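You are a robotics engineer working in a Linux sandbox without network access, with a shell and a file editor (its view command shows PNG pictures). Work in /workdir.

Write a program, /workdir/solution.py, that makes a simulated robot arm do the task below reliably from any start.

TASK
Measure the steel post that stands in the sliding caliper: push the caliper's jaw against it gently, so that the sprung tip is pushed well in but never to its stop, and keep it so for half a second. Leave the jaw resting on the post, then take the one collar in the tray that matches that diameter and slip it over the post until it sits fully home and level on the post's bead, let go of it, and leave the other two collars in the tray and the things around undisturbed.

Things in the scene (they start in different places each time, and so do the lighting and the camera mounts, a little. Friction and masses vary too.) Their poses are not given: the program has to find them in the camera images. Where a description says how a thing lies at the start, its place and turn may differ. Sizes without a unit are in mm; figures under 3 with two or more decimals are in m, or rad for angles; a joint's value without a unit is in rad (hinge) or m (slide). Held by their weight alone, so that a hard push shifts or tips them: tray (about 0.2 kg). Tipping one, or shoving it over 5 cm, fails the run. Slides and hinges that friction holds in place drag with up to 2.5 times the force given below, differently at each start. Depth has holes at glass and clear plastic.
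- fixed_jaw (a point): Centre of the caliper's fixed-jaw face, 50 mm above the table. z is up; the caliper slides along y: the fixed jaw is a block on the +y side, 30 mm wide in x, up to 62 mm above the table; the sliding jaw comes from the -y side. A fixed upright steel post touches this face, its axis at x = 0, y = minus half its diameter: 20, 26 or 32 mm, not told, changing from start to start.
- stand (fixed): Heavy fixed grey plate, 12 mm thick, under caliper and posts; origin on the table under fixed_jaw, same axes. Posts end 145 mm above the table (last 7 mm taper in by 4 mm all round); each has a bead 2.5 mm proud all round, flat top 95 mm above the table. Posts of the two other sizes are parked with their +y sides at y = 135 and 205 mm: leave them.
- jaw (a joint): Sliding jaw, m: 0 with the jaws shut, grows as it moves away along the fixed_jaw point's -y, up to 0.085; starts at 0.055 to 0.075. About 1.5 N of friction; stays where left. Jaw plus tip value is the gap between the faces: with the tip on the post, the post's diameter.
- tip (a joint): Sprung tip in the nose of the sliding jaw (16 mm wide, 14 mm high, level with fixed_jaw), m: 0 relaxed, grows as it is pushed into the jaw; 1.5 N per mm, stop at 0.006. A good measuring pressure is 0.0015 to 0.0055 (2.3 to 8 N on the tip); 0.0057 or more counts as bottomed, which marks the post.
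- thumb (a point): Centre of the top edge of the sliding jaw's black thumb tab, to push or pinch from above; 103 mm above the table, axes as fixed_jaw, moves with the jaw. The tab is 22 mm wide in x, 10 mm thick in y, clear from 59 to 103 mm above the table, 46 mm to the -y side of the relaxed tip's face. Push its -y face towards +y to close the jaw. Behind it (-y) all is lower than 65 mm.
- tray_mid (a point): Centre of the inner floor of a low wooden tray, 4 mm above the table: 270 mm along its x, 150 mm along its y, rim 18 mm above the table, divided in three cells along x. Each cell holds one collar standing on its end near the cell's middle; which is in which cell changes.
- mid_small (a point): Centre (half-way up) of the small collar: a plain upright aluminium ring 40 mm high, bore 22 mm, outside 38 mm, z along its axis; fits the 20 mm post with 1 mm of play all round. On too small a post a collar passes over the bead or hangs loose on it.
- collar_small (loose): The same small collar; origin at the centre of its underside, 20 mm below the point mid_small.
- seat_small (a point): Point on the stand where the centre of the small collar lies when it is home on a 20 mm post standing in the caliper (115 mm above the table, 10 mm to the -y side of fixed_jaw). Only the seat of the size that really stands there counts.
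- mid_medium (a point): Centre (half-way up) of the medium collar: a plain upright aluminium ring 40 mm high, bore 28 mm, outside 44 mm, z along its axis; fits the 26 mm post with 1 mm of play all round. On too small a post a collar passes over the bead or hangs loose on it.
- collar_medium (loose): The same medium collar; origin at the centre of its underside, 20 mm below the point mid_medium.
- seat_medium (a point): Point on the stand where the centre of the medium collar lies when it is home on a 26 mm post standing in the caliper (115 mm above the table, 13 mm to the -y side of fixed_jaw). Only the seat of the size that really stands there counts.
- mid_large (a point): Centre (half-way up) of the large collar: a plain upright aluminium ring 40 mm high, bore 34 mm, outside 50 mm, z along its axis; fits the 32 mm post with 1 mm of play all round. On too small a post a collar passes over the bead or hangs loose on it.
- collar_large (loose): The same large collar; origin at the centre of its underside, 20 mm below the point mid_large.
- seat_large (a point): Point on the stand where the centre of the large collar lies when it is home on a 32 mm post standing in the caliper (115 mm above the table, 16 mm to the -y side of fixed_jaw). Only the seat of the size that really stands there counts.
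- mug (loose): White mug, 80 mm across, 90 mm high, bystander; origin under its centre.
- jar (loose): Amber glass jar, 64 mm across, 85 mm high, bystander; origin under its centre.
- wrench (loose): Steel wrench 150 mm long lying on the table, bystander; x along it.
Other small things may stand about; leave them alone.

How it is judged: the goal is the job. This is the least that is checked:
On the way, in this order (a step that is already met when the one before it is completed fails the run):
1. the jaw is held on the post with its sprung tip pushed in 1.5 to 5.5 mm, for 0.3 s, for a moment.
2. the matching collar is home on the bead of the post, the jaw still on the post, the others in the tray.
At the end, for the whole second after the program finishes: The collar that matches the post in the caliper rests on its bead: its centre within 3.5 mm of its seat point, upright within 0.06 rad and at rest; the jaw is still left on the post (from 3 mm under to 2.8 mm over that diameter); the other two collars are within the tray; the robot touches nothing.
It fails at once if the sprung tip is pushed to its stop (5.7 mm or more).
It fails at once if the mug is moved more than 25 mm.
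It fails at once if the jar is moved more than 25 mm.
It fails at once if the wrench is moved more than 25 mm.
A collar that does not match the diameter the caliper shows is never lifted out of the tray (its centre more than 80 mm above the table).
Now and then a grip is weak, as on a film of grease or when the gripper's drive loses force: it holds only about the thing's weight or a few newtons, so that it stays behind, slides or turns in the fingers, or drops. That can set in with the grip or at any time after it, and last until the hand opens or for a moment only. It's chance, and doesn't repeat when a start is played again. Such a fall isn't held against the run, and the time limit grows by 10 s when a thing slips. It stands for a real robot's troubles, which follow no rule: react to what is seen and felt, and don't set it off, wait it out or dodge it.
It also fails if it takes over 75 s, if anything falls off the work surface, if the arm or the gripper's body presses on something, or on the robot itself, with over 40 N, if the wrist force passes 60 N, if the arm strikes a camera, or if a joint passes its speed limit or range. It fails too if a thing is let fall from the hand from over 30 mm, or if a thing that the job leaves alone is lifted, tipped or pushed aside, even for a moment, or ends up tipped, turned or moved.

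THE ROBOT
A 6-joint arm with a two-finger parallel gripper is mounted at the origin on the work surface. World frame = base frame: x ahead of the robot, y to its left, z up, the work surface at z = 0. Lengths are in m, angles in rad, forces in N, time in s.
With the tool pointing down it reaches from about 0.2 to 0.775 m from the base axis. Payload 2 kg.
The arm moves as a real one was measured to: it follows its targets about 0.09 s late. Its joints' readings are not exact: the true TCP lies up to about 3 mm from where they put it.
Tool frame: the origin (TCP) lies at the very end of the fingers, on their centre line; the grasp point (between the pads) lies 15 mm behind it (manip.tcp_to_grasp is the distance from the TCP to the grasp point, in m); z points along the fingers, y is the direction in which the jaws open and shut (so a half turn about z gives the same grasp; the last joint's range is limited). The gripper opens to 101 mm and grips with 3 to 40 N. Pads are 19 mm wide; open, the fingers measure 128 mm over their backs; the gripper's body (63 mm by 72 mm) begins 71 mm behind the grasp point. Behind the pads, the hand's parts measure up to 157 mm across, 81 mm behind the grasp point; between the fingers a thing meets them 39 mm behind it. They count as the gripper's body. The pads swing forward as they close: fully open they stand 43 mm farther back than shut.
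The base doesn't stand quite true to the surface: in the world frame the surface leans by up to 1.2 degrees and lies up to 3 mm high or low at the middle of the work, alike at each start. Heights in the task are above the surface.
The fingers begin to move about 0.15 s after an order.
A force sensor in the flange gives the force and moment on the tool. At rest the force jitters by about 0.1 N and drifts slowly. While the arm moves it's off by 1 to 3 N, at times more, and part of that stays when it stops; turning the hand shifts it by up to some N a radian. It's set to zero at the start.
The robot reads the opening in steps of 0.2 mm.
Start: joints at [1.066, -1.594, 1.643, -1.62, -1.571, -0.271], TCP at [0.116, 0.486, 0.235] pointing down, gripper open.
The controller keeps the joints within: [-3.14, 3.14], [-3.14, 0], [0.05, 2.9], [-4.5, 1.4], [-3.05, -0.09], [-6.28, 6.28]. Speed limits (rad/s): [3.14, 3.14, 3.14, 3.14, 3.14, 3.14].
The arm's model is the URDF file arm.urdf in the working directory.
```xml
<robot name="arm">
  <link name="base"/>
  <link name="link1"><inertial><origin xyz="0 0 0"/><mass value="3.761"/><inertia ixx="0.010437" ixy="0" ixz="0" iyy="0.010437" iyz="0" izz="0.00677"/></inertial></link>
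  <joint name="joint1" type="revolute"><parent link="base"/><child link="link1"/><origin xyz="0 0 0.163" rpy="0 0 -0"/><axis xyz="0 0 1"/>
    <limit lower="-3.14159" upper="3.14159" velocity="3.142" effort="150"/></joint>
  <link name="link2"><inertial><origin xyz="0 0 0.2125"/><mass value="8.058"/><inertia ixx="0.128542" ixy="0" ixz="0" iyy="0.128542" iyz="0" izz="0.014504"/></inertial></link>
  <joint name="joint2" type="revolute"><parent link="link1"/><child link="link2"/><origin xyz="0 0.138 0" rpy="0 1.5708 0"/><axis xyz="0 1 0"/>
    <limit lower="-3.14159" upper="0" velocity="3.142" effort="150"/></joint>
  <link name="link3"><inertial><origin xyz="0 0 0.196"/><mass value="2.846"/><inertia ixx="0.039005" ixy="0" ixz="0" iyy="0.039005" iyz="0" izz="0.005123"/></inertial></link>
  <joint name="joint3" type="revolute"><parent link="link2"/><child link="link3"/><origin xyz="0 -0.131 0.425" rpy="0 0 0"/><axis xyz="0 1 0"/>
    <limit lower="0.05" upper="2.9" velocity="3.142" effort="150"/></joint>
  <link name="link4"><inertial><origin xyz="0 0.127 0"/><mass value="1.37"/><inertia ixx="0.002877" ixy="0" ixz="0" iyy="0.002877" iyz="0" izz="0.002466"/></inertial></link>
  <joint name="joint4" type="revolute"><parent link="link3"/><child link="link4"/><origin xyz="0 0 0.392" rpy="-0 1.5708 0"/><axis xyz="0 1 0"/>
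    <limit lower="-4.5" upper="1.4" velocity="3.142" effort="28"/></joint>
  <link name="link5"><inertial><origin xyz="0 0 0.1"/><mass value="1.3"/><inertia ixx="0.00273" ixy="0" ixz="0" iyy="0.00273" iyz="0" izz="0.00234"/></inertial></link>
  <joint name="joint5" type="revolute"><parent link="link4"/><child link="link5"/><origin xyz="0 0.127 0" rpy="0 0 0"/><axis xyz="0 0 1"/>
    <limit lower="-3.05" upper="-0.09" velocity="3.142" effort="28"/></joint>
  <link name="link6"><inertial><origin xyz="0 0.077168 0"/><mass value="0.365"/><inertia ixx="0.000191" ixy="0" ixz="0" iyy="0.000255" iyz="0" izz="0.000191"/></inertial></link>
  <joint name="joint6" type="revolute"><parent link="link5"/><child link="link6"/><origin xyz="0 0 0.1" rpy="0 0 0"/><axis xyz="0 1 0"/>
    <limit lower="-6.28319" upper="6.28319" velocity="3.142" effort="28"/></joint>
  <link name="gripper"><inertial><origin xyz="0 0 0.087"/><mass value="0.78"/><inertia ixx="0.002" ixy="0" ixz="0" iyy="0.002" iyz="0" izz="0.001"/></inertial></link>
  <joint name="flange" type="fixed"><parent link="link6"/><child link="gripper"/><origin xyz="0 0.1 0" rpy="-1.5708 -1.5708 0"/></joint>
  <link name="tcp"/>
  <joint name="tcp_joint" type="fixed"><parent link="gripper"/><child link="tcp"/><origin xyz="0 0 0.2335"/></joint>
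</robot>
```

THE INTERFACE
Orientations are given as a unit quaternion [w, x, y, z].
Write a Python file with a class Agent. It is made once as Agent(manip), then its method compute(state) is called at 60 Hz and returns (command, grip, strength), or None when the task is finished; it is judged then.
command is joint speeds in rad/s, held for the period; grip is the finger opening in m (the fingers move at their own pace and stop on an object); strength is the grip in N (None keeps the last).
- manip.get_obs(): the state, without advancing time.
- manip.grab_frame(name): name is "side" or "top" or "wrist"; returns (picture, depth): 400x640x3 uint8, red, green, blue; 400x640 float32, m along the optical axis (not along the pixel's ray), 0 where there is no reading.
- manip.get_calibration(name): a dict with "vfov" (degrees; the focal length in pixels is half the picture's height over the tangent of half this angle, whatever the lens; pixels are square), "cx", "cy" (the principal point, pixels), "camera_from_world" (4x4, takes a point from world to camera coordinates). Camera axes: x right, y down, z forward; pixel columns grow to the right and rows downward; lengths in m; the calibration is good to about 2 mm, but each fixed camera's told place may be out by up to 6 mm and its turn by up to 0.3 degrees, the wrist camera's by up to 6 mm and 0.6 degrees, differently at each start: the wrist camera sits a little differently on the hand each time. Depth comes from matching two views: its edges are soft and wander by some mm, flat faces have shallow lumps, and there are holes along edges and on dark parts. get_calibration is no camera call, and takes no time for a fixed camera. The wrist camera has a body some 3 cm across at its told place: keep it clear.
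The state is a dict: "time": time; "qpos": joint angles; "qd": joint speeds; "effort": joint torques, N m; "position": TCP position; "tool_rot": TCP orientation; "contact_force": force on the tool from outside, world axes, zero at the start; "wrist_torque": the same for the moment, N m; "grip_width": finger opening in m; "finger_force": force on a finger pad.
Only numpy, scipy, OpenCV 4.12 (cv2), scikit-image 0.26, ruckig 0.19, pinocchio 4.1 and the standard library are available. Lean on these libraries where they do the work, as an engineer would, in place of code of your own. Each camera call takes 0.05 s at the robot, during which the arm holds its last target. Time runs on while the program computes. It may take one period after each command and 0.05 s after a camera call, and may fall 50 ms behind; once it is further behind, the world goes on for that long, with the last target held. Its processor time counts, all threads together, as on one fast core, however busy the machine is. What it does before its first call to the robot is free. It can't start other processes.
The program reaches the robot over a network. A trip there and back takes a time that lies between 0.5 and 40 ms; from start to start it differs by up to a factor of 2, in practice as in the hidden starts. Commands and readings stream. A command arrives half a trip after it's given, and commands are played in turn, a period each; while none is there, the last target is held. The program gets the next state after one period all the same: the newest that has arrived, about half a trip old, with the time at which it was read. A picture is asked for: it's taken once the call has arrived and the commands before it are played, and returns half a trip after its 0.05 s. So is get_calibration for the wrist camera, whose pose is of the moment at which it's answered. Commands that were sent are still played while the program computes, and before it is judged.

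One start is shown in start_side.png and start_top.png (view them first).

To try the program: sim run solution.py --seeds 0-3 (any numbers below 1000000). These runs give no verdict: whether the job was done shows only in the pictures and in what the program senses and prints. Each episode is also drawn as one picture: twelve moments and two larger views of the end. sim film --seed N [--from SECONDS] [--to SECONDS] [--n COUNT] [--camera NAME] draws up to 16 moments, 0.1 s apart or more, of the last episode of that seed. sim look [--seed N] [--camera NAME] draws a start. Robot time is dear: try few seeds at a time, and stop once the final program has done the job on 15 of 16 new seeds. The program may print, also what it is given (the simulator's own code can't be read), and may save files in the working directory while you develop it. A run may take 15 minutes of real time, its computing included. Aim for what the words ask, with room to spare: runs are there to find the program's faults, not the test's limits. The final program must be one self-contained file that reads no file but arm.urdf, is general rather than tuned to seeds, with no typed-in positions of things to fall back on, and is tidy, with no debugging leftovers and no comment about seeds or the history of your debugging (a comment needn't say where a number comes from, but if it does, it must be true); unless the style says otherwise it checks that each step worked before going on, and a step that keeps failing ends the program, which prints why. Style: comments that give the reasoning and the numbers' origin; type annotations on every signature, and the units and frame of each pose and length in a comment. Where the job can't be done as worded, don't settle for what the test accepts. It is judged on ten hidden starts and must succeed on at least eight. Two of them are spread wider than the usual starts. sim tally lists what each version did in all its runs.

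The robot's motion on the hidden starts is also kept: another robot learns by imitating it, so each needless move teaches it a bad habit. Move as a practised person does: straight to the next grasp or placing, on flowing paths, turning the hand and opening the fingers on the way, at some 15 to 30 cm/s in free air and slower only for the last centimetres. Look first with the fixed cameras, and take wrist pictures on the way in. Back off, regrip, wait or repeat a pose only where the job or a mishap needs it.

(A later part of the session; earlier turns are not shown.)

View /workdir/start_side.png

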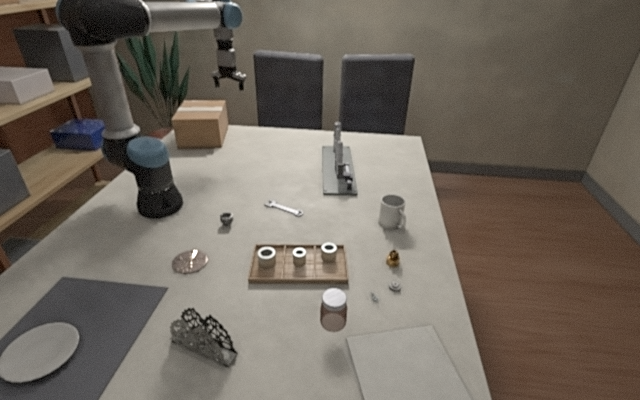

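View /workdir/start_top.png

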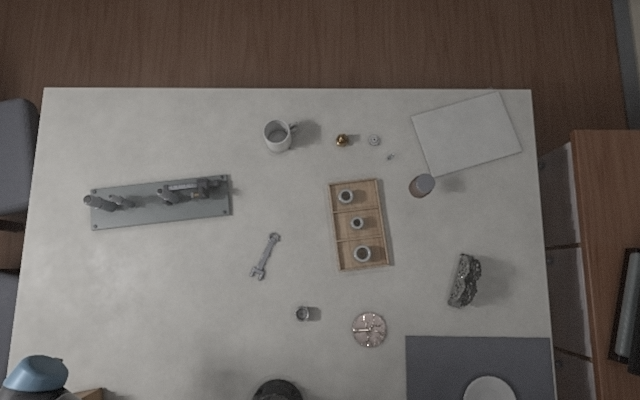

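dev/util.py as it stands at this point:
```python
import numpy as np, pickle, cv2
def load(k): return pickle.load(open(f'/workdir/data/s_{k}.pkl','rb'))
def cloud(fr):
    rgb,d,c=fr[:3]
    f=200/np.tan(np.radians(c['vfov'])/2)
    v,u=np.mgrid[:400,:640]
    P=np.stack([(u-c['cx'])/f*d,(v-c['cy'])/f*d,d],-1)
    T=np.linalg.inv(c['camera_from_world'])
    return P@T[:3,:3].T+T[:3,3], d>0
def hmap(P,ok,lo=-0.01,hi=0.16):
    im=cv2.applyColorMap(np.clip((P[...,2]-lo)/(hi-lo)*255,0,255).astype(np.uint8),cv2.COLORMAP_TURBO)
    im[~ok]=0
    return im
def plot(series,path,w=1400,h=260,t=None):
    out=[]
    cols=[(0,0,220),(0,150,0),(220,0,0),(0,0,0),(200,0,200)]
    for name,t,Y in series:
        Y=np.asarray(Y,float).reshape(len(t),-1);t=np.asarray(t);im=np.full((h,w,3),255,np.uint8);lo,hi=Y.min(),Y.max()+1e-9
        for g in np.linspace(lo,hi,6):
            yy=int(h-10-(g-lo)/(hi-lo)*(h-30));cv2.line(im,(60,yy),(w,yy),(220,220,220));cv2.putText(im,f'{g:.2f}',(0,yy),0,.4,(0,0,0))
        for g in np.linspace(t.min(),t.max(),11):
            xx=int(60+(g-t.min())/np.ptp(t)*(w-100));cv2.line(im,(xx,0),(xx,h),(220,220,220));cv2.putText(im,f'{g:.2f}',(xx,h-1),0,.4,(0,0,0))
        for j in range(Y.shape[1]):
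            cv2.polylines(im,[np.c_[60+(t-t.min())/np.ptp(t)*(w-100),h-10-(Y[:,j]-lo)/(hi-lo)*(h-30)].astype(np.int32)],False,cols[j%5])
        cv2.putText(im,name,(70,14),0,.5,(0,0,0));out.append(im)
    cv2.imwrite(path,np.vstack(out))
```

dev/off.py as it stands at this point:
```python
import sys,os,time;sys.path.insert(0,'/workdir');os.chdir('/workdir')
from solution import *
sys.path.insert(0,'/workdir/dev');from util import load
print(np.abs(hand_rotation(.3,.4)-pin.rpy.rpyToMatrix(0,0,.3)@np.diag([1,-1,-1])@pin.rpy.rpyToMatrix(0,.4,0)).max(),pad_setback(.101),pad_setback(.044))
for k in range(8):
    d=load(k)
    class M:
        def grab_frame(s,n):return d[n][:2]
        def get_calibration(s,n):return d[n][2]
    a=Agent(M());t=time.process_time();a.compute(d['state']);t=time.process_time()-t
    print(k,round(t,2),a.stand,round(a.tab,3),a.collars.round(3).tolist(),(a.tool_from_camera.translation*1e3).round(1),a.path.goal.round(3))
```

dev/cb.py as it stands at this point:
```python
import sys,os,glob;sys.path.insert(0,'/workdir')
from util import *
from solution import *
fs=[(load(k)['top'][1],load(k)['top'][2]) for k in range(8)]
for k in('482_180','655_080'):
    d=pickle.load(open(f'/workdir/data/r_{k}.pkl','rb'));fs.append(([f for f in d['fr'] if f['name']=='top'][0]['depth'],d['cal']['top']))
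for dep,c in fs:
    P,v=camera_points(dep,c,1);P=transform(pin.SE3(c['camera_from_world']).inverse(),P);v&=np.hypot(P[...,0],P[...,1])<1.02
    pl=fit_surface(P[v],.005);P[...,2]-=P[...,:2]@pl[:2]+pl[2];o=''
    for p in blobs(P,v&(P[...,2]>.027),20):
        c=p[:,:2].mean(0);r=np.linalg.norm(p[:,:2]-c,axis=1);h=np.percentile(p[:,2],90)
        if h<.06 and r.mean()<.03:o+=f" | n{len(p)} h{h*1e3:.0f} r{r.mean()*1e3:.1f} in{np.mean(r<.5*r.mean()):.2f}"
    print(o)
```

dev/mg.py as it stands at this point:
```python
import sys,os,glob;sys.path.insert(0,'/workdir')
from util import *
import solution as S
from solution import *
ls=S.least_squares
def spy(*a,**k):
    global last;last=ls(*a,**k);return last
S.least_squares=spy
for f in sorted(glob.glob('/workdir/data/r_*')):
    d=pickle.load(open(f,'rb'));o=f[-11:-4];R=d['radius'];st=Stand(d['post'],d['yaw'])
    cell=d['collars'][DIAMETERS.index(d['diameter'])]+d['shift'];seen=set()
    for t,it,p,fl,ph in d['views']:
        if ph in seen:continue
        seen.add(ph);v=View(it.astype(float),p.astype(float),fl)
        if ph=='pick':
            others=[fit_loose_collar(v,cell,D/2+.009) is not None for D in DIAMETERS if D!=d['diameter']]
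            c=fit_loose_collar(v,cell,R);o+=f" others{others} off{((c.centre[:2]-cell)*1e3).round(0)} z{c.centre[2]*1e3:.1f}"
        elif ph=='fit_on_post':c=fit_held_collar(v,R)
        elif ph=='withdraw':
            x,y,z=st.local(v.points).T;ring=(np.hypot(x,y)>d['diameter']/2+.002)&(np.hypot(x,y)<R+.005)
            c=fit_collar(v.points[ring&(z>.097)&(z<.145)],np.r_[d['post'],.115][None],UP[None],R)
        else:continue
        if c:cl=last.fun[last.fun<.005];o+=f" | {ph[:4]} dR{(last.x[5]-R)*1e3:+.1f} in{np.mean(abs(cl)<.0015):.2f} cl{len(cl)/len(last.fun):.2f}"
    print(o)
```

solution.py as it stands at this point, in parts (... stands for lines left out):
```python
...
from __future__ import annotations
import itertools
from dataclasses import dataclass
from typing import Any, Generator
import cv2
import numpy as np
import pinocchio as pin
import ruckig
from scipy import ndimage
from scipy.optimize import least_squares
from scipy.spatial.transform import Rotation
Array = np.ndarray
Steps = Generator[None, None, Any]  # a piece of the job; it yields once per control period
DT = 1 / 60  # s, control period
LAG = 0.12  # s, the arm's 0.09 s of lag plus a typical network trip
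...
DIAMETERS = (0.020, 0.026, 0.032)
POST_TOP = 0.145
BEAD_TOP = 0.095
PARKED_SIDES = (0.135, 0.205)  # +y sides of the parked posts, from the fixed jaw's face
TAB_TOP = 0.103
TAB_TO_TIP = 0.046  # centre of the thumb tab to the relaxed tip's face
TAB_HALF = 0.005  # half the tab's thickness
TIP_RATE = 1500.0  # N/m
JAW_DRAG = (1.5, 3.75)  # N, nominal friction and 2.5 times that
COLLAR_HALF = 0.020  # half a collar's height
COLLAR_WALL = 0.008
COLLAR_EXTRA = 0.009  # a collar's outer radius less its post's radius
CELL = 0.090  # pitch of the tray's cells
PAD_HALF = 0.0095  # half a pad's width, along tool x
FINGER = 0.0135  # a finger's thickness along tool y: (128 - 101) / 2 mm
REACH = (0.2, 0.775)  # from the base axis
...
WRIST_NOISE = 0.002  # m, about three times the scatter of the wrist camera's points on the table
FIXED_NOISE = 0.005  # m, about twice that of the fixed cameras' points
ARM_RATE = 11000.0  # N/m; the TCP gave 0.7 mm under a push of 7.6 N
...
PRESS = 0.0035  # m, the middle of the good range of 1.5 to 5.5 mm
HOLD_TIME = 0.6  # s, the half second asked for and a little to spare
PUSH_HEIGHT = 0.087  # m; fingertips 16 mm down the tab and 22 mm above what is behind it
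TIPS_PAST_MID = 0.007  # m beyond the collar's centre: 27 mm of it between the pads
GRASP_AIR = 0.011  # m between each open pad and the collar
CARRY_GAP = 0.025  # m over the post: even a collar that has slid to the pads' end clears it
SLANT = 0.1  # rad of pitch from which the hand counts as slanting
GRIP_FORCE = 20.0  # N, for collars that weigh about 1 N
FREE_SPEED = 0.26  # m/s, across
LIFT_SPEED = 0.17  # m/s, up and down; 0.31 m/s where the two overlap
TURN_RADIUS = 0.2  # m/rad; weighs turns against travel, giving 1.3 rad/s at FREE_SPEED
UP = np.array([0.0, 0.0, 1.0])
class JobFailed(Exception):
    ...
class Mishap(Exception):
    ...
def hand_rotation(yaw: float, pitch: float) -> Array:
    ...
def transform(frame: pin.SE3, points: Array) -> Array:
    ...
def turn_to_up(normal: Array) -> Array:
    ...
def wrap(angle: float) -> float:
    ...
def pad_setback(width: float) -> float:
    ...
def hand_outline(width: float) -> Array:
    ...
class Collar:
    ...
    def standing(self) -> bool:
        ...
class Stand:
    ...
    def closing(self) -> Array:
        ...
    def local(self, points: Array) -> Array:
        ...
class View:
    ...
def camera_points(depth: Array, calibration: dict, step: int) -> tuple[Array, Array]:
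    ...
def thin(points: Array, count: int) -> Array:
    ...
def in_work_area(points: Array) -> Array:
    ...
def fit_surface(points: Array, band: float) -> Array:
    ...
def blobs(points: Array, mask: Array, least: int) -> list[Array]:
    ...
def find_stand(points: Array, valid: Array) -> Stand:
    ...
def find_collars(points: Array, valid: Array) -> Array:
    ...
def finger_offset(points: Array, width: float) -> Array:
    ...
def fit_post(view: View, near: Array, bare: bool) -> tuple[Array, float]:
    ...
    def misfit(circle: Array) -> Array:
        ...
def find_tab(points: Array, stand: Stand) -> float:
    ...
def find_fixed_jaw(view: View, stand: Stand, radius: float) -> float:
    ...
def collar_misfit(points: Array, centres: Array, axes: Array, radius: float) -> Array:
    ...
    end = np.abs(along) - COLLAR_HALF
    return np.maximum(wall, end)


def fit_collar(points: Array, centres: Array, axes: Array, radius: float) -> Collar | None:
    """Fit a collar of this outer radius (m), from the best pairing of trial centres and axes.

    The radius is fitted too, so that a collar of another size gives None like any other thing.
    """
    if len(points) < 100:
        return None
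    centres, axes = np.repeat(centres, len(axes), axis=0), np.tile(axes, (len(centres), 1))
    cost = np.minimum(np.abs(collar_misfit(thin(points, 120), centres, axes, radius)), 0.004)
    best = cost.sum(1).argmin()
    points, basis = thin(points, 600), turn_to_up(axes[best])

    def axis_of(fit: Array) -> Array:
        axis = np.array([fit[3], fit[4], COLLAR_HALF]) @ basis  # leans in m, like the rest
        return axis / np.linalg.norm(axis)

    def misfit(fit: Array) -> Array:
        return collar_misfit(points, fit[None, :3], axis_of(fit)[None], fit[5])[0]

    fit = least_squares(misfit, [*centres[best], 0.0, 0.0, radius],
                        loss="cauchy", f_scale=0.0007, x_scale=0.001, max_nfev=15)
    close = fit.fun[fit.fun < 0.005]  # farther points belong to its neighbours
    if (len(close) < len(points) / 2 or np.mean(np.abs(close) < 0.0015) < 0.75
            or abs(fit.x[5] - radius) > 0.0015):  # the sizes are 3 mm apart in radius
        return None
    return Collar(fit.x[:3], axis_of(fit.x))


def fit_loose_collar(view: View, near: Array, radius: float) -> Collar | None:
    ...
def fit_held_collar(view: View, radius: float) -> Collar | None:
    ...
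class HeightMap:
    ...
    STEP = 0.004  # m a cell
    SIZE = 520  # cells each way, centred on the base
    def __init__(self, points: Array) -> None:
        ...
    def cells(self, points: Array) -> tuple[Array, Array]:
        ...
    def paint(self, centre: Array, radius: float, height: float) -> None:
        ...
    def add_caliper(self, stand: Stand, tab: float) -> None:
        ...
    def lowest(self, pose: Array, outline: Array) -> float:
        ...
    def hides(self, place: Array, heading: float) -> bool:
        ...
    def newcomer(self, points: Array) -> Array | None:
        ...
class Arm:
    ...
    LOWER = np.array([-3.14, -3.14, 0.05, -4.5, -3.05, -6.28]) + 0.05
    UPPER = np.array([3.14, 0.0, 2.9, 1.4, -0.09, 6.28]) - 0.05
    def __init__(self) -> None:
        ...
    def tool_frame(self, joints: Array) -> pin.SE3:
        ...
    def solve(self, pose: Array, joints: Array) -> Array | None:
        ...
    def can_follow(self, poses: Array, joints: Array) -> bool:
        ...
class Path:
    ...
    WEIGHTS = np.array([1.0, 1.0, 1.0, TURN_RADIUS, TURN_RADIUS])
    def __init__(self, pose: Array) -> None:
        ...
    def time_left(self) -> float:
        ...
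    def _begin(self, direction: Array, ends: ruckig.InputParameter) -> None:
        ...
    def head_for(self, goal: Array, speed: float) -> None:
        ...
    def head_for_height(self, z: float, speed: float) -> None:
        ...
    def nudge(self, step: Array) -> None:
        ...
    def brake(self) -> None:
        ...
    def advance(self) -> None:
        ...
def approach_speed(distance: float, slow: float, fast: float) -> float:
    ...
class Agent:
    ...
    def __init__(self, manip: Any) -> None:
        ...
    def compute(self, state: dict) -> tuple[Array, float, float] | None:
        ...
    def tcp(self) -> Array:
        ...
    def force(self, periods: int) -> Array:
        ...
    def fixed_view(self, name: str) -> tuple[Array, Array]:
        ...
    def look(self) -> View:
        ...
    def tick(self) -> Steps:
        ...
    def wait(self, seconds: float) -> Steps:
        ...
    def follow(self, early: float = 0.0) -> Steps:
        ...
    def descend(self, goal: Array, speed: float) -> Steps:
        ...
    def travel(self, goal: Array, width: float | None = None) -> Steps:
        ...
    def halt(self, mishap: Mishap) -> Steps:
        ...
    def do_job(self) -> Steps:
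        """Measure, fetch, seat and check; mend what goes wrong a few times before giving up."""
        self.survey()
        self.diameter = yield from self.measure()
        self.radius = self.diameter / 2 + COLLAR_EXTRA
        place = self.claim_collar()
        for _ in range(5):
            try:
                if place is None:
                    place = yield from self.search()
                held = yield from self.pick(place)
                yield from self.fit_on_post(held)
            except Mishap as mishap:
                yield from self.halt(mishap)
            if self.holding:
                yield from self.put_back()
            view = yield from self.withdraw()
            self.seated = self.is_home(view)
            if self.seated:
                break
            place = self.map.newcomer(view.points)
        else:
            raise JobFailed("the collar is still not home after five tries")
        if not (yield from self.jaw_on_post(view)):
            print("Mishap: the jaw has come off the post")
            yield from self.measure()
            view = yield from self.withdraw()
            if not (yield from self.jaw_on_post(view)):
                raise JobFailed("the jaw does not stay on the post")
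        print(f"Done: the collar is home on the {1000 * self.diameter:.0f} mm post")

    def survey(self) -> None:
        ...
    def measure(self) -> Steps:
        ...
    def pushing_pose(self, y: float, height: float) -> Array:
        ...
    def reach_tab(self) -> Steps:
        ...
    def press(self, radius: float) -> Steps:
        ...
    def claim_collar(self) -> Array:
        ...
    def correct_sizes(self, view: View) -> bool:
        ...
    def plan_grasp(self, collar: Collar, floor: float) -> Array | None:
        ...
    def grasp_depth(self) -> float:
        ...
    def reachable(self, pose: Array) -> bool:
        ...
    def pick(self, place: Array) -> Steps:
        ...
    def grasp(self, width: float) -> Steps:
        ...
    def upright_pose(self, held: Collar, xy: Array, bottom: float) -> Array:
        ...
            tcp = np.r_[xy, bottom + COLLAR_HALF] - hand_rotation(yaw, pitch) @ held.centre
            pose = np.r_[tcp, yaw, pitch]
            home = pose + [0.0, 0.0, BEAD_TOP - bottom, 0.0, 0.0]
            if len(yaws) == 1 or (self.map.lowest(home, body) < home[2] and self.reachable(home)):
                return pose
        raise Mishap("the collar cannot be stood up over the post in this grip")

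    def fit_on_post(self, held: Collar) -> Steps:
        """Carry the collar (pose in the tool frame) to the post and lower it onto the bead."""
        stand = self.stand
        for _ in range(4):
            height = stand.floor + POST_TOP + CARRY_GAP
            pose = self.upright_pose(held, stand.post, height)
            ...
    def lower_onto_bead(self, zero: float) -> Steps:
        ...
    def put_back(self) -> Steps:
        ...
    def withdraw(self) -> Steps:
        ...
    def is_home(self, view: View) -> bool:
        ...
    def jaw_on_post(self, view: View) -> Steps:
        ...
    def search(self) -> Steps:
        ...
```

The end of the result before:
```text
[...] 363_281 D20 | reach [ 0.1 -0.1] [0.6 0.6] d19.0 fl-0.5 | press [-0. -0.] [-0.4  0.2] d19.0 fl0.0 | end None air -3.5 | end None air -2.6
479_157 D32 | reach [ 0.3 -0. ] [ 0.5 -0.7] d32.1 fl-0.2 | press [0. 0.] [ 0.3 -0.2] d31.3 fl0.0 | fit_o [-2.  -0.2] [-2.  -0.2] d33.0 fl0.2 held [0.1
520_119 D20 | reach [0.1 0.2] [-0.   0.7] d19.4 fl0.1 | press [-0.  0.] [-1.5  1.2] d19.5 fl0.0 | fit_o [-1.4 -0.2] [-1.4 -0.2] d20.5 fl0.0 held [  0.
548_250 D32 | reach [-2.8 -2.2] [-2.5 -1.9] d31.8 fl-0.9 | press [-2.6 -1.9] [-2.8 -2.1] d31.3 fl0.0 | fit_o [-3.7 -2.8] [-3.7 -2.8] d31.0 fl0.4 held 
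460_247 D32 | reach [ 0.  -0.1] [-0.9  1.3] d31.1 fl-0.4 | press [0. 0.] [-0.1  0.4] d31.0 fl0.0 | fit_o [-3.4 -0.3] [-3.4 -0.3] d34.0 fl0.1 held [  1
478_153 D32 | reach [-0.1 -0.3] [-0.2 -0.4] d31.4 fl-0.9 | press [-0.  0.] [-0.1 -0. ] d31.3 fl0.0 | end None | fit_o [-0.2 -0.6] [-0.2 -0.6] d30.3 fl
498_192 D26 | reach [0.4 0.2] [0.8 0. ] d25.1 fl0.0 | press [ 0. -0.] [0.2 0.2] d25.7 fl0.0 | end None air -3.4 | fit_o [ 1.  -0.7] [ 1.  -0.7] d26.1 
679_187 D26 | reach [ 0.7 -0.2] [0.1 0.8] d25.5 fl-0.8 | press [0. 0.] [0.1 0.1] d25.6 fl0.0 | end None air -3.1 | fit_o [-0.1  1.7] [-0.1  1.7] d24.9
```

```bash
cd /workdir; cat > /tmp/m.py <<'E'
exec(open('/workdir/dev/mg.py').read().split('for f in')[0].replace("from util","sys.path.insert(0,'/workdir/dev')\nfrom util"))
for k in('363_281','479_157','498_192','548_250'):
    d=pickle.load(open(f'/workdir/data/r_{k}.pkl','rb'));cell=d['collars'][DIAMETERS.index(d['diameter'])]+d['shift']
    t,it,p,fl,ph=[v for v in d['views'] if v[4]=='pick'][0];v=View(it.astype(float),p.astype(float),fl)
    for D in DIAMETERS:
        c=fit_loose_collar(v,cell,D/2+.009);cl=last.fun[last.fun<.005];print(k,d['diameter'],D,c and c.axis.round(2),(last.x[2:]*1e3).round(1),last.nfev,round(last.cost*1e6),np.mean(abs(cl)<.0015).round(2),len(cl)/len(last.fun))
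E
python3 /tmp/m.py
```

```text
363_281 0.02 0.02 [-0.  0.  1.] [22.8 -0.   0.1 18.7] 11 51 0.98 0.9900142653352354
363_281 0.02 0.026 [-0.01  0.    1.  ] [22.8 -0.2  0.  22.3] 12 185 0.77 0.9686162624821684
363_281 0.02 0.032 None [30.2  1.6  1.  21.4] 15 354 0.51 0.8744650499286734
479_157 0.032 0.02 None [31.7  1.   1.5 20. ] 15 517 0.44 0.8760330578512396
479_157 0.032 0.026 [-0.02 -0.    1.  ] [22.5 -0.4 -0.  21.2] 15 291 0.76 0.9349173553719008
479_157 0.032 0.032 [ 0. -0.  1.] [22.7  0.  -0.  24.8] 11 84 0.98 0.9927685950413223
498_192 0.026 0.02 [-0.03  0.    1.  ] [23.2 -0.6  0.  18.4] 15 265 0.76 0.9399092970521542
498_192 0.026 0.026 [-0.01 -0.    1.  ] [23.3 -0.2 -0.1 21.9] 9 78 0.98 0.9852607709750567
498_192 0.026 0.032 None [30.2  0.2  0.  21.6] 15 401 0.52 0.9297052154195011
548_250 0.032 0.02 None [31.2  1.1  0.3 20.8] 15 501 0.52 0.9
548_250 0.032 0.026 [-0.01  0.    1.  ] [23.2 -0.2  0.1 21.2] 15 308 0.76 0.9352941176470588
548_250 0.032 0.032 [0. 0. 1.] [23.3  0.   0.1 24.9] 8 86 0.98 0.9882352941176471
```

```bash
cd /workdir; python3 - <<'E'
s=open('solution.py').read()
def rep(a,b):
    global s
    assert s.count(a)==1,a
    s=s.replace(a,b)
rep("    The radius is fitted too, so that a collar of another size gives None like any other thing.\n","    Returns None if the points show something else, such as a collar of another size.\n")
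rep("axis_of(fit)[None], fit[5])[0]","axis_of(fit)[None], radius)[0]")
rep("[*centres[best], 0.0, 0.0, radius],","[*centres[best], 0.0, 0.0],")
rep("""    if (len(close) < len(points) / 2 or np.mean(np.abs(close) < 0.0015) < 0.75
            or abs(fit.x[5] - radius) > 0.0015):  # the sizes are 3 mm apart in radius
""","""    # Measured shares within 1.5 mm: about 0.98 with the right size, 0.77 with the next one.
    if len(close) < len(points) / 2 or np.mean(np.abs(close) < 0.0015) < 0.86:
""")
open('solution.py','w').write(s)
E
cat > /tmp/m.py <<'E'
exec(open('/workdir/dev/mg.py').read().split('for f in')[0].replace("from util","sys.path.insert(0,'/workdir/dev')\nfrom util"))
fc=S.fit_collar
def spy2(*a):
    r=fc(*a)
    if len(a[0])>=100: cl=last.fun[last.fun<.005];rec.append('%.2f%s'%(np.mean(abs(cl)<.0015),'*' if r else ''))
    return r
S.fit_collar=spy2
for f in sorted(glob.glob('/workdir/data/r_*')):
    d=pickle.load(open(f,'rb'));cell=d['collars'][DIAMETERS.index(d['diameter'])]+d['shift'];o=f[-11:-4];n=0
    for t,it,p,fl,ph in d['views']:
        v=View(it.astype(float),p.astype(float),fl);rec=[]
        if ph=='pick':
            if n==0:
                for D in DIAMETERS: fit_loose_collar(v,cell,D/2+.009);rec.append('/')
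            else:
                l=min(d['log'],key=lambda l:abs(l['time']-t));fit_loose_collar(v,l['pose'][:2],d['radius'])
            n+=1
        if ph=='fit_on_post':fit_held_collar(v,d['radius'])
        if ph=='withdraw':
            a=Agent.__new__(Agent);a.stand=Stand(d['post'],d['yaw']);a.diameter=d['diameter'];a.radius=d['radius'];rec.append(str(a.is_home(v)))
        if rec:o+=' | '+ph[:4]+' '+' '.join(rec)
    print(o)
E
python3 /tmp/m.py
```

```text
363_281 | pick 0.98* / 0.78 0.53 / 0.71 0.56 / | with False | pick 0.41 0.44 | with False | pick 0.52 0.97*
460_247 | pick 0.49 0.43 / 0.69 0.47 / 0.98* / | fit_ 0.99* | fit_ 0.99* | with 1.00* True
478_153 | pick 0.48 0.45 / 0.67 0.45 / 0.98* / | with False | pick 0.97* | fit_ 1.00* | with 1.00* True
479_157 | pick 0.48 0.43 / 0.68 0.48 / 0.98* / | fit_ 0.99* | with 1.00* True
482_180 | pick 0.49 0.43 / 0.66 0.46 / 0.98* / | fit_ 1.00* | with 1.00* True
498_192 | pick 0.73 0.48 / 0.98* / 0.74 0.49 / | with False | pick 0.51 0.99* | fit_ 0.99* | with 1.00* True
520_119 | pick 0.98* / 0.73 0.50 / 0.65 0.56 / | fit_ 0.99* | with 0.99* False | pick 0.39 0.37 | with 0.99* True
548_250 | pick 0.47 0.46 / 0.66 0.46 / 0.98* / | fit_ 1.00* | with 0.98* True
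655_080 | pick 0.99* / 0.75 0.55 / 0.48 0.57 / | fit_ 0.99* | with 0.99* True
679_187 | pick 0.70 0.47 / 0.97* / 0.72 0.47 / | with False | pick 0.48 0.99* | fit_ 1.00* | with 1.00* True
```

```bash
cd /workdir; sed -n '/^# -* job/,$p' solution.py; awk 'length>100{print FILENAME": "FNR": "length}' solution.py; wc -l solution.py
```

```text
# --------------------------------------------------------------------------------- job

class Agent:
    """Runs the job as one coroutine that steers the path and the fingers."""

    def __init__(self, manip: Any) -> None:
        self.manip = manip
        self.arm = Arm()
        self.job = self.do_job()
        self.state: dict = {}
        self.forces: list[Array] = []  # N, world axes (within a degree of the table's), by period
        self.grip = 0.101  # m, ordered opening
        self.holding = False  # whether the fingers should now be on the collar
        self.seated = False  # whether the collar has been seen home
        self.drag = float(np.mean(JAW_DRAG))  # N, the jaw's friction, until it has been felt
        # Set by survey():
        self.joints: Array  # rad, commanded
        self.lean: Array  # rad; the start's offset from square to the table, faded out in 1 s
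        self.path: Path
        self.lookout: Array  # the hand pose at the start, out of the fixed cameras' way
        self.tool_from_camera: pin.SE3
        self.lens: dict  # the wrist camera's calibration
        self.stand: Stand
        self.tab: float  # m, stand-frame y of the thumb tab's centre
        self.collars: Array  # m, table x and y by size, as the top camera puts them
        self.map: HeightMap
        # Set by do_job():
        self.diameter: float  # m, of the post
        self.radius: float  # m, outside of the matching collar
        self.cell: Array  # m, table x and y at which that collar stood in the tray

    def compute(self, state: dict) -> tuple[Array, float, float] | None:
        """One control period: joint speeds (rad/s), opening (m) and grip force (N)."""
        self.state = state
        self.forces.append(np.asarray(state["contact_force"]))
        try:
            next(self.job)
            self.path.advance()
            joints = self.arm.solve(self.path.pose, self.joints)
            if joints is None:
                raise JobFailed("the path leaves the arm's reach")
        except StopIteration:
            return None
        except (JobFailed, Mishap) as failure:
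            print(f"Stopped: {failure}")
            return None
        self.lean *= 0.95
        speeds = (joints + self.lean - self.joints) / DT
        speeds /= max(1.0, np.abs(speeds).max() / 2.5)  # rad/s, under the limit of 3.14
        self.joints = self.joints + speeds * DT
        return speeds, self.grip, GRIP_FORCE

    # ---- senses

    def tcp(self) -> Array:
        """The TCP (table frame, m) by the newest reading."""
        return self.arm.table_from_world.act(np.asarray(self.state["position"]))

    def force(self, periods: int) -> Array:
        """Force on the tool (N), as the median of the last few readings."""
        return np.median(self.forces[-periods:], axis=0)

    def fixed_view(self, name: str) -> tuple[Array, Array]:
        """A fixed camera's point image (H x W x 3, m, world frame) and its valid pixels."""
        calibration = self.manip.get_calibration(name)
        points, valid = camera_points(self.manip.grab_frame(name)[1], calibration, 1)
        return transform(pin.SE3(np.array(calibration["camera_from_world"])).inverse(), points), valid

    def look(self) -> View:
        """Take a wrist picture. The hand may be moving, though best only up or down."""
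        before = self.state
        depth = self.manip.grab_frame("wrist")[1]
        after = self.manip.get_obs()
        # The picture is taken 0.05 s before the reading that comes back with it.
        share = np.clip(1 - 0.05 / max(after["time"] - before["time"], 0.05), 0.0, 1.0)
        tool = self.arm.tool_frame(before["qpos"] + share * (after["qpos"] - before["qpos"]))
        points, valid = camera_points(depth, self.lens, 2)
        in_tool = transform(self.tool_from_camera, points[valid])
        points = transform(tool, in_tool)
        # Heights count from the surface as seen, which cancels the arm's and the timing's error.
        plane = fit_surface(points, WRIST_NOISE)
        floor = float(plane @ [*tool.translation[:2], 1.0])
        return View(in_tool, points - floor * UP, floor)

    # ---- waiting and moving

    def tick(self) -> Steps:
        """Let one period pass. Fingers that close past the collar's size have lost it."""
        yield
        if self.holding and self.state["grip_width"] < 2 * self.radius - 0.006:
            self.holding = False
            raise Mishap("the collar slipped out of the fingers")

    def wait(self, seconds: float) -> Steps:
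        """Let time pass."""
        for _ in range(round(seconds / DT)):
            yield from self.tick()

    def follow(self, early: float = 0.0) -> Steps:
        """Follow the path until `early` s before its end."""
        while self.path.time_left > early:
            yield from self.tick()

    def descend(self, goal: Array, speed: float) -> Steps:
        """Come down to a hand pose; on meeting something, go back up and report it."""
        free = self.force(10)
        self.path.head_for(goal, speed)
        while self.path.time_left > 0:
            yield from self.tick()
            if np.linalg.norm(self.force(3) - free) > 12.0:  # N, well over the error in motion
                height = self.tcp()[2] + 0.03
                self.path.brake()
                self.path.head_for_height(height, LIFT_SPEED)
                yield from self.follow()
                raise Mishap("the hand met something on its way down")

    def travel(self, goal: Array, width: float | None = None) -> Steps:
        """Arch over the things on the way to a hand pose, or to above it if they are higher.

        The fingers go to `width` (m) once the hand is clear. Returns with the stroke across
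        still under way, so that the caller can blend the next one into it.
        """
        outline = hand_outline(self.grip if width is None else width)
        if self.holding:  # the collar's underside, just beyond the TCP
            outline = np.vstack([outline, list(itertools.product(
                (-self.radius, 0.0, self.radius), (-self.radius, self.radius), [0.012]))])
        route = np.linspace(self.path.goal, goal, 30)
        safe = np.array([self.map.lowest(pose, outline) for pose in route]) + 0.015
        top = max(goal[2], safe.max())
        if top > self.path.goal[2]:
            # The hand climbs at over half its speed across, which this slope stays under.
            run = np.linalg.norm((route - route[0])[:, :2], axis=1)
            clear = np.max(safe - 0.5 * run)
            if self.holding:  # straight up out of its cell first
                clear = max(clear, 0.07)
            clear = min(clear, top - 0.002)
            self.path.head_for_height(top, LIFT_SPEED)
            # The stroke across covers only 8 mm in its first 0.2 s, so it can start that early.
            while self.path.pose[2] + 0.2 * self.path.velocity[2] < clear:
                yield from self.tick()
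        self.path.head_for(np.r_[goal[:2], top, goal[3:]], FREE_SPEED)
        if width is not None:
            yield from self.wait(0.25)
            self.grip = width

    def halt(self, mishap: Mishap) -> Steps:
        """Say what went wrong and bring the hand to rest."""
        print(f"Mishap: {mishap}")
        self.path.brake()
        while self.path.time_left > 0:
            yield  # not tick(): a second mishap must not cut the braking short

    # ---- the job

    def do_job(self) -> Steps:
        """Measure, fetch, seat and check; mend what goes wrong a few times before giving up."""
        self.survey()
        self.diameter = yield from self.measure()
        self.radius = self.diameter / 2 + COLLAR_EXTRA
        place = self.claim_collar()
        for _ in range(5):
            try:
                if place is None:
                    place = yield from self.search()
                held = yield from self.pick(place)
                yield from self.fit_on_post(held)
            except Mishap as mishap:
                yield from self.halt(mishap)
            if self.holding:
                yield from self.put_back()
            view = yield from self.withdraw()
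            self.seated = self.is_home(view)
            if self.seated:
                break
            place = self.map.newcomer(view.points)
        else:
            raise JobFailed("the collar is still not home after five tries")
        if not (yield from self.jaw_on_post(view)):
            print("Mishap: the jaw has come off the post")
            yield from self.measure()
            view = yield from self.withdraw()
            if not (yield from self.jaw_on_post(view)):
                raise JobFailed("the jaw does not stay on the post")
        print(f"Done: the collar is home on the {1000 * self.diameter:.0f} mm post")

    def survey(self) -> None:
        """Find the surface, the stand and the collars, and calibrate the wrist camera."""
        self.joints = np.array(self.state["qpos"])
        side, side_valid = self.fixed_view("side")
        for _ in range(3):
            top, valid = self.fixed_view("top")
            # The cameras' tilts are out independently, so their mean is the better normal.
            plane = fit_surface(top[valid & in_work_area(top)], FIXED_NOISE)
            slope = (plane + fit_surface(side[side_valid & in_work_area(side)], FIXED_NOISE))[:2] / 2
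            level = turn_to_up(np.r_[-slope, 1.0])
            self.arm.table_from_world = pin.SE3(level, -plane[2] * UP)
            top = transform(pin.SE3(turn_to_up(np.r_[-plane[:2], 1.0]), -plane[2] * UP), top)
            valid &= in_work_area(top)
            try:
                self.stand, self.collars = find_stand(top, valid), find_collars(top, valid)
                self.tab = find_tab(top[valid], self.stand)
                break
            except Mishap as mishap:
                print(f"Mishap: {mishap}")
        else:
            raise JobFailed("the scene was not recognised in three pictures")
        self.map = HeightMap(top[valid])

        tool = self.arm.tool_frame(self.joints)
        self.lookout = np.r_[tool.translation, np.arctan2(*tool.rotation[1::-1, 0]), 0.0]
        self.path = Path(self.lookout)
        self.lean = self.joints - self.arm.solve(self.lookout, self.joints)

        # The wrist camera's told tilt is set right on the surface, its place on the fingers.
        self.lens = self.manip.get_calibration("wrist")
        told = self.arm.table_from_world * pin.SE3(np.array(self.lens["camera_from_world"])).inverse()
        points, valid = camera_points(self.manip.grab_frame("wrist")[1], self.lens, 1)
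        points = points[valid]
        tilt = turn_to_up(np.r_[-fit_surface(transform(told, points), WRIST_NOISE)[:2], 1.0])
        self.tool_from_camera = tool.actInv(pin.SE3(tilt @ told.rotation, told.translation))
        self.tool_from_camera.translation += finger_offset(
            transform(self.tool_from_camera, points), self.state["grip_width"])

    def measure(self) -> Steps:
        """Close the caliper on the post and leave it there; returns the diameter (m)."""
        for _ in range(3):
            try:
                seen = yield from self.reach_tab()
                try:
                    gap = yield from self.press(seen)
                finally:
                    # Eased off, so that the tip's spring cannot throw the jaw back.
                    self.path.head_for(self.path.goal - np.r_[0.006 * self.stand.closing, 0, 0, 0], 0.015)
                yield from self.follow(0.1)
                diameter = min(DIAMETERS, key=lambda size: abs(size - gap))
                print(f"Caliper reads {1000 * gap:.1f} mm; the camera sees {2000 * seen:.1f} mm")
                if max(abs(gap - diameter), abs(2 * seen - diameter)) < 0.003:  # half a size
                    return diameter
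                raise Mishap("the caliper and the camera disagree")
            except Mishap as mishap:
                print(f"Mishap: {mishap}")
                yield from self.follow()
        raise JobFailed("the post could not be measured in three tries")

    def pushing_pose(self, y: float, height: float) -> Array:
        """Hand pose on the caliper's line at stand-frame y and a height (m), jaws along it."""
        stand = self.stand
        return np.r_[stand.post + y * stand.closing, stand.floor + height, stand.yaw, 0.0]

    def reach_tab(self) -> Steps:
        """Bring the shut fingers down behind the tab; returns the post's radius (m) as seen."""
        behind = TAB_HALF + FINGER + 0.010  # m from the tab's centre: 10 mm of air
        yield from self.travel(self.pushing_pose(self.tab - behind, POST_TOP + 0.03), 0.0)
        yield from self.follow(0.3)
        self.path.head_for_height(self.stand.floor + TAB_TOP + 0.04, 0.08)
        yield from self.wait(0.3)
        view = self.look()  # from here the camera's wide side still takes in the post
        post, radius = fit_post(view, self.stand.post, not self.seated)
        self.map.shift += post - self.stand.post
        self.stand.post, self.stand.floor = post, view.floor
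        self.tab = find_tab(view.points, self.stand)
        # The correction is done before the fingertips pass the tab's top.
        self.path.head_for(self.pushing_pose(self.tab - behind, self.path.goal[2] - view.floor), 0.1)
        yield from self.descend(self.pushing_pose(self.tab - behind, PUSH_HEIGHT), 0.1)
        return radius

    def press(self, radius: float) -> Steps:
        """Push the tab until the tip is well in and hold it; returns the caliper's gap (m).

        The force is flat while the jaw slides and climbs at the tip's rate once it is on the
        post, so the excess over the flat part tells how far the tip is in.
        """
        closing, origin = self.stand.closing, self.stand.post
        finger_to_tip = FINGER + TAB_HALF + TAB_TO_TIP
        on_tab, on_post = self.tab - TAB_HALF - FINGER, -radius - finger_to_tip  # TCP y, by sight
        ys, pushes, speed = [], [], 0.0  # m in the stand frame, N, m/s
        free = flat = float(-self.force(6)[:2] @ closing)
        depth = 0.0
        while depth < 0.0015:
            ordered = (self.path.goal[:2] - origin) @ closing
            if ordered > on_post + 0.0055:
                raise Mishap("the post was not felt where it was seen")
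            speed = min(speed + 0.4 * DT, approach_speed(on_post - 0.002 - ordered, 0.009, 0.06))
            self.path.nudge(np.r_[closing * speed * DT, 0.0])
            yield from self.tick()
            ys.append((self.tcp()[:2] - origin) @ closing)
            pushes.append(-self.forces[-1][:2] @ closing)
            y, push = np.array(ys), np.array(pushes)
            if y[-1] < on_tab - 0.003:
                free = float(np.median(push[-10:]))
            sliding = push[(y > on_tab + 0.003) & (y < on_post - 0.002)][-20:]
            if len(sliding) >= 8:
                self.drag = float(np.median(sliding)) - free
            flat = free + self.drag
< truncated lines 295-320 >
...tand, radius) - (tip - self.stand.post) @ closing

    def claim_collar(self) -> Array:
        """Take the matching collar off the map of obstacles; returns its place (table x, y)."""
        self.cell = self.collars[DIAMETERS.index(self.diameter)] + self.map.shift
        self.map.paint(self.cell, self.radius + 0.022, 0.008)  # its blurred outline too
        return self.cell

    def correct_sizes(self, view: View) -> bool:
        """If the claimed collar proves from close by to be another size, swap the two."""
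        wanted = DIAMETERS.index(self.diameter)
        for size, diameter in enumerate(DIAMETERS):
            radius = diameter / 2 + COLLAR_EXTRA
            if size != wanted and fit_loose_collar(view, self.cell, radius) is not None:
                self.collars[[size, wanted]] = self.collars[[wanted, size]]
                self.map.paint(self.cell, radius + 0.008, 2 * COLLAR_HALF + 0.004)
                return True
        return False

    def plan_grasp(self, collar: Collar, floor: float) -> Array | None:
        """The clear, reachable hand pose that takes a collar with the least turning, if any."""
        if collar.standing:
            # Any yaw takes a standing collar, and the stand's saves turning later; but the jaws
            # should close within 0.6 rad of across the tray, where its cells are long.
            row = np.linalg.svd(self.collars - self.collars.mean(0))[2][0]
            skew = wrap(2 * (self.stand.yaw - np.arctan2(row[1], row[0]))) / 2
            best = self.stand.yaw - skew + np.clip(skew, -0.6, 0.6)
            yaws = best + np.array(sorted(np.arange(-12, 12) * np.pi / 12, key=abs))
            pitches = (0.0, 0.4, -0.4, 0.75, -0.75)  # a slant reaches in beside a post
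        else:
            # A lying one is taken at a slant, so that the opposite slant stands it up.
            heading = np.arctan2(collar.axis[1], collar.axis[0])
            yaws = self.stand.yaw + np.array(sorted(
                (wrap(heading + turn - self.stand.yaw) for turn in (0.0, np.pi)), key=abs))
            pitches = (-0.75, 0.75, -0.5, 1.0, 0.5)
        outline = np.vstack([hand_outline(2 * self.radius + air) for air in (0.0, 2 * GRASP_AIR)])
        for pitch, yaw in itertools.product(pitches, yaws):
            tcp = collar.centre + floor * UP + self.grasp_depth * hand_rotation(yaw, pitch)[:, 2]
            pose = np.r_[tcp, yaw, pitch]
            # The map errs high (it keeps the highest noisy point), so 4 mm into it is still clear.
            if self.map.lowest(pose, outline) < pose[2] - floor + 0.004 and self.reachable(pose):
                return pose
        return None

    @property
    def grasp_depth(self) -> float:
        """How far (m) the TCP goes past the collar's centre."""
        return TIPS_PAST_MID + pad_setback(2 * self.radius)

    def reachable(self, pose: Array) -> bool:
        """Whether the arm can go from its present goal to above a hand pose, and down to it."""
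        above = pose + [0.0, 0.0, 0.1, 0.0, 0.0]
        route = np.vstack([np.linspace(self.path.goal, above, 12), pose])
        return self.arm.can_follow(route, self.joints)

    def pick(self, place: Array) -> Steps:
        """Grip the collar that is near `place` (table x, y); returns its pose in the tool frame."""
        width = 2 * (self.radius + GRASP_AIR)
        likely = self.plan_grasp(Collar(np.r_[place, COLLAR_HALF + 0.004], UP), self.stand.floor)
        yaw = self.stand.yaw if likely is None else likely[3]
        # The camera looks in from the side that the hand heads to, so that side must be open.
        yaw += min((0.0, 1.0, -1.0, 2.0, -2.0), key=lambda turn: self.map.hides(place, yaw + turn))
        hover = np.r_[place, 0.115, yaw, 0.0]  # the whole collar shows beyond the fingers
        if not self.reachable(hover):
            raise JobFailed("the collar is out of reach")
        yield from self.travel(hover, width)
        yield from self.follow(0.3)
        clear = self.map.lowest(hover, hand_outline(width)) + 0.015
        self.path.head_for_height(max(hover[2] - 0.03, clear), 0.08)
        yield from self.wait(0.3)
        view = self.look()
        collar = fit_loose_collar(view, place, self.radius)
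        if collar is None:
            if self.correct_sizes(view):
                print("Mishap: the top camera had mixed up two collars")
                return (yield from self.pick(self.claim_collar()))
            raise Mishap("the matching collar is not where it was expected")
        pose = self.plan_grasp(collar, view.floor)
        if pose is None:
            raise JobFailed("the collar lies where the hand cannot take it")
        above = np.r_[pose[:2], self.path.goal[2], pose[3:]]
        if np.linalg.norm((above - self.path.goal) * Path.WEIGHTS) < GRASP_AIR:
            self.path.head_for(above, 0.1)  # small enough to make on the way down
        else:
            yield from self.travel(above)
            yield from self.follow(0.15)
        yield from self.descend(pose, 0.12)
        yield from self.grasp(width)
        axis = UP if collar.standing else collar.axis
        return Collar(np.array([0.0, 0.0, -self.grasp_depth]), axis @ hand_rotation(*pose[3:]))

    def grasp(self, width: float) -> Steps:
        """Close on the collar from this opening (m), and check its size and the grip's force."""
        for _ in range(2):
            self.grip, firm = 0.0, 0  # the fingers' delay of 0.15 s covers the arm's lag
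            for _ in range(round(0.8 / DT)):  # closing takes 0.35 s
                yield from self.tick()
                firm = firm + 1 if self.state["finger_force"] > GRIP_FORCE / 2 else 0
                if firm == 3:
                    break
            # The opening reads about 1 mm under a collar's size; the next size is 6 mm off.
            if abs(self.state["grip_width"] + 0.001 - 2 * self.radius) > 0.003:
                raise Mishap("the fingers closed on something other than the matching collar")
            if firm == 3:
                self.holding = True
                return
            print("Mishap: the grip is weak")
            self.grip = width
            yield from self.wait(0.4)
        raise Mishap("the grip stays weak")

    def upright_pose(self, held: Collar, xy: Array, bottom: float) -> Array:
        """Hand pose that holds a collar (tool frame) upright over xy, underside at z = bottom."""
        pitch = -np.arctan(held.axis[0] / held.axis[2])
        if abs(pitch) < 0.03:  # rad; within the fit's noise, and the bore's play takes 0.05
            pitch = 0.0
        # The stand's yaw is the one in which the post was located, so its errors cancel.
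        # A slanting hand must instead lean to a side that is free and in reach.
        yaws = self.stand.yaw + np.pi / 4 * (np.arange(-4, 5) if abs(pitch) > SLANT else np.zeros(1))
        body = hand_outline(2 * self.radius)
        body = body[body[:, 2] < -0.1]
        for yaw in sorted(yaws, key=lambda yaw: abs(yaw - self.path.goal[3])):
            tcp = np.r_[xy, bottom + COLLAR_HALF] - hand_rotation(yaw, pitch) @ held.centre
            pose = np.r_[tcp, yaw, pitch]
            home = pose + [0.0, 0.0, BEAD_TOP - bottom, 0.0, 0.0]
            if len(yaws) == 1 or (self.map.lowest(home, body) < home[2] and self.reachable(home)):
                return pose
        raise Mishap("the collar cannot be stood up over the post in this grip")

    def fit_on_post(self, held: Collar) -> Steps:
        """Carry the collar (pose in the tool frame) to the post and lower it onto the bead."""
        stand = self.stand
        for _ in range(4):
            height = stand.floor + POST_TOP + CARRY_GAP
            pose = self.upright_pose(held, stand.post, height)
            slanting = abs(pose[4]) > SLANT
            if slanting:  # it would hide the post from above: stop short, by its width in view
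                aside = 0.125 * hand_rotation(*pose[3:])[:2, 1]
                pose[:2] += aside if aside @ (self.path.goal - pose)[:2] > 0 else -aside
            yield from self.travel(pose)
            yield from self.follow()
            if slanting:
                yield from self.wait(2 * LAG)
            view = self.look()
            held = fit_held_collar(view, self.radius)
            if held is None or abs(held.axis[1]) > 0.1 or abs(held.axis[2]) < 0.4:
                raise Mishap("the collar sits badly in the fingers")
            if abs(self.upright_pose(held, stand.post, height)[4] - pose[4]) > SLANT:
                print("Mishap: the collar has turned in the fingers")
                continue
            post, floor = stand.post, stand.floor
            if slanting:  # the arm's errors differ in this posture
                post, floor = fit_post(view, post, True)[0], view.floor
                yield from self.travel(self.upright_pose(held, post, height))
                yield from self.follow(0.2)
            self.path.head_for(self.upright_pose(held, post, floor + POST_TOP + CARRY_GAP), 0.05)
            if (yield from self.lower_onto_bead(self.upright_pose(held, post, floor)[2])):
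                self.holding = False
                return
            print("Mishap: the collar caught on the post")
            self.path.head_for_height(pose[2], 0.08)
            yield from self.follow(0.2)
        raise Mishap("the collar does not go over the post")

    def lower_onto_bead(self, zero: float) -> Steps:
        """Lower the collar, yielding sideways; returns whether it got down the post.

        `zero` is the TCP z (m) at which the collar's underside would be on the table.
        """
        free, speed, stalled = self.force(10), 0.0, 0
        while True:
            bottom = self.path.pose[2] - zero  # m, as commanded
            if self.tcp()[2] - zero > POST_TOP + 0.002:
                free = self.force(10)
            force = self.force(3) - free
            # Slow where it can meet something: on the taper and at the bead.
            limit = approach_speed(bottom - BEAD_TOP - 0.0015, 0.006, 0.07)
            if bottom > POST_TOP - 0.009:
                limit = approach_speed(bottom - POST_TOP - 0.001, 0.02, 0.09)
            speed = min(speed + 0.4 * DT, limit * np.clip(1 - (force[2] - 1.5) / 4.0, 0.0, 1.0))
            # 0.5 mm/s per N beyond the noise; with ARM_RATE and LAG, more would oscillate.
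            side = np.linalg.norm(force[:2])
            give = 0.0005 * max(side - 1.5, 0.0) * force[:2] / max(side, 1e-6)
            self.path.nudge(np.r_[give, -speed] * DT)
            yield from self.tick()
            # A collar that slides in the fingers gives no push back, hence the end by travel.
            if (bottom < BEAD_TOP + 0.002 and force[2] > 2.0) or bottom < BEAD_TOP - 0.002:
                return True
            stalled = stalled + 1 if speed < 0.002 else 0
            if stalled * DT > 0.7:
                # Half on the post, what stops it is the bead: it has slid down in the fingers.
                return bottom < BEAD_TOP + 0.025

    def put_back(self) -> Steps:
        """Set a badly held collar down by touch in its cell of the tray."""
        above = np.r_[self.cell, 0.06, self.path.goal[3:]]  # however it is held, it is still in the air
        try:
            yield from self.travel(above)
            yield from self.follow(0.15)
            yield from self.descend(above, 0.12)
            free = self.force(10)
            while self.force(3)[2] - free[2] < 3.0 and self.path.goal[2] > self.stand.floor + 0.006:
                self.path.nudge(-0.02 * DT * UP)
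                yield from self.tick()
        except Mishap as mishap:
            yield from self.halt(mishap)
        self.holding = False

    def withdraw(self) -> Steps:
        """Open the fingers, rise clear and return a picture of what is below."""
        self.grip = 2 * self.radius + 0.014  # m; 7 mm of air each side still clears the tab
        if self.state["finger_force"] > 1.0:  # N; empty fingers can open on the way
            for _ in range(round(1.0 / DT)):
                yield from self.tick()
                if self.state["grip_width"] > self.grip - 0.010:
                    break
            else:
                raise JobFailed("the fingers do not open")
        self.path.head_for_height(max(self.path.goal[2], self.stand.floor + POST_TOP + 0.02), LIFT_SPEED)
        yield from self.follow()
        yield from self.wait(LAG)
        return self.look()

    def is_home(self, view: View) -> bool:
        """Whether the picture shows the collar level on the bead of the measured post."""
        x, y, z = self.stand.local(view.points).T
        # The post's end stands in the bore; only what is outside it can be the collar.
        ring = (np.hypot(x, y) > self.diameter / 2 + 0.002) & (np.hypot(x, y) < self.radius + 0.005)
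        seat = np.r_[self.stand.post, BEAD_TOP + COLLAR_HALF]
        collar = fit_collar(view.points[ring & (z > BEAD_TOP + 0.002) & (z < POST_TOP)],
                            seat[None], UP[None], self.radius)
        # Sideways the post itself keeps it within 1 mm.
        return bool(collar is not None and abs(collar.centre[2] - seat[2]) < 0.0025
                    and np.linalg.norm(collar.axis[:2]) < 0.06)

    def jaw_on_post(self, view: View) -> Steps:
        """Returns whether the jaw is still closed on the post, by this picture if it shows."""
        if abs(self.path.goal[4]) > SLANT:  # a slanting hand hides the tab
            yield from self.travel(self.pushing_pose(0.0, POST_TOP + 0.03))
            yield from self.follow()
            yield from self.wait(LAG)
            view = self.look()
        self.tab = find_tab(view.points, self.stand)
        # Air at the tip, m. Seen from the post, the tab was measured to look 1 mm too near.
        return -self.tab - TAB_TO_TIP - self.diameter / 2 < 0.001

    def search(self) -> Steps:
        """Look for a collar that has got away; returns where it is (table x, y)."""
        for retreat in (False, True):
            if retreat:  # the arm itself may be hiding it
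                yield from self.travel(self.lookout)
                yield from self.follow()
            yield from self.wait(0.5)  # s, for it to stop rolling
            for name in ("top", "side"):
                points, valid = self.fixed_view(name)
                points = transform(self.arm.table_from_world, points[valid & in_work_area(points)])
                plane = fit_surface(points, FIXED_NOISE)
                points[:, 2] -= points[:, :2] @ plane[:2] + plane[2]
                place = self.map.newcomer(points + [*self.map.shift, 0.0])
                if place is not None:
                    return place
        raise JobFailed("the collar is nowhere to be seen")
solution.py: 305: 103
solution.py: 627: 102
solution.py: 754: 101
solution.py: 776: 102
solution.py: 793: 106
solution.py: 823: 101
solution.py: 998: 101
solution.py: 1075: 104
solution.py: 1098: 105
1141 solution.py
```

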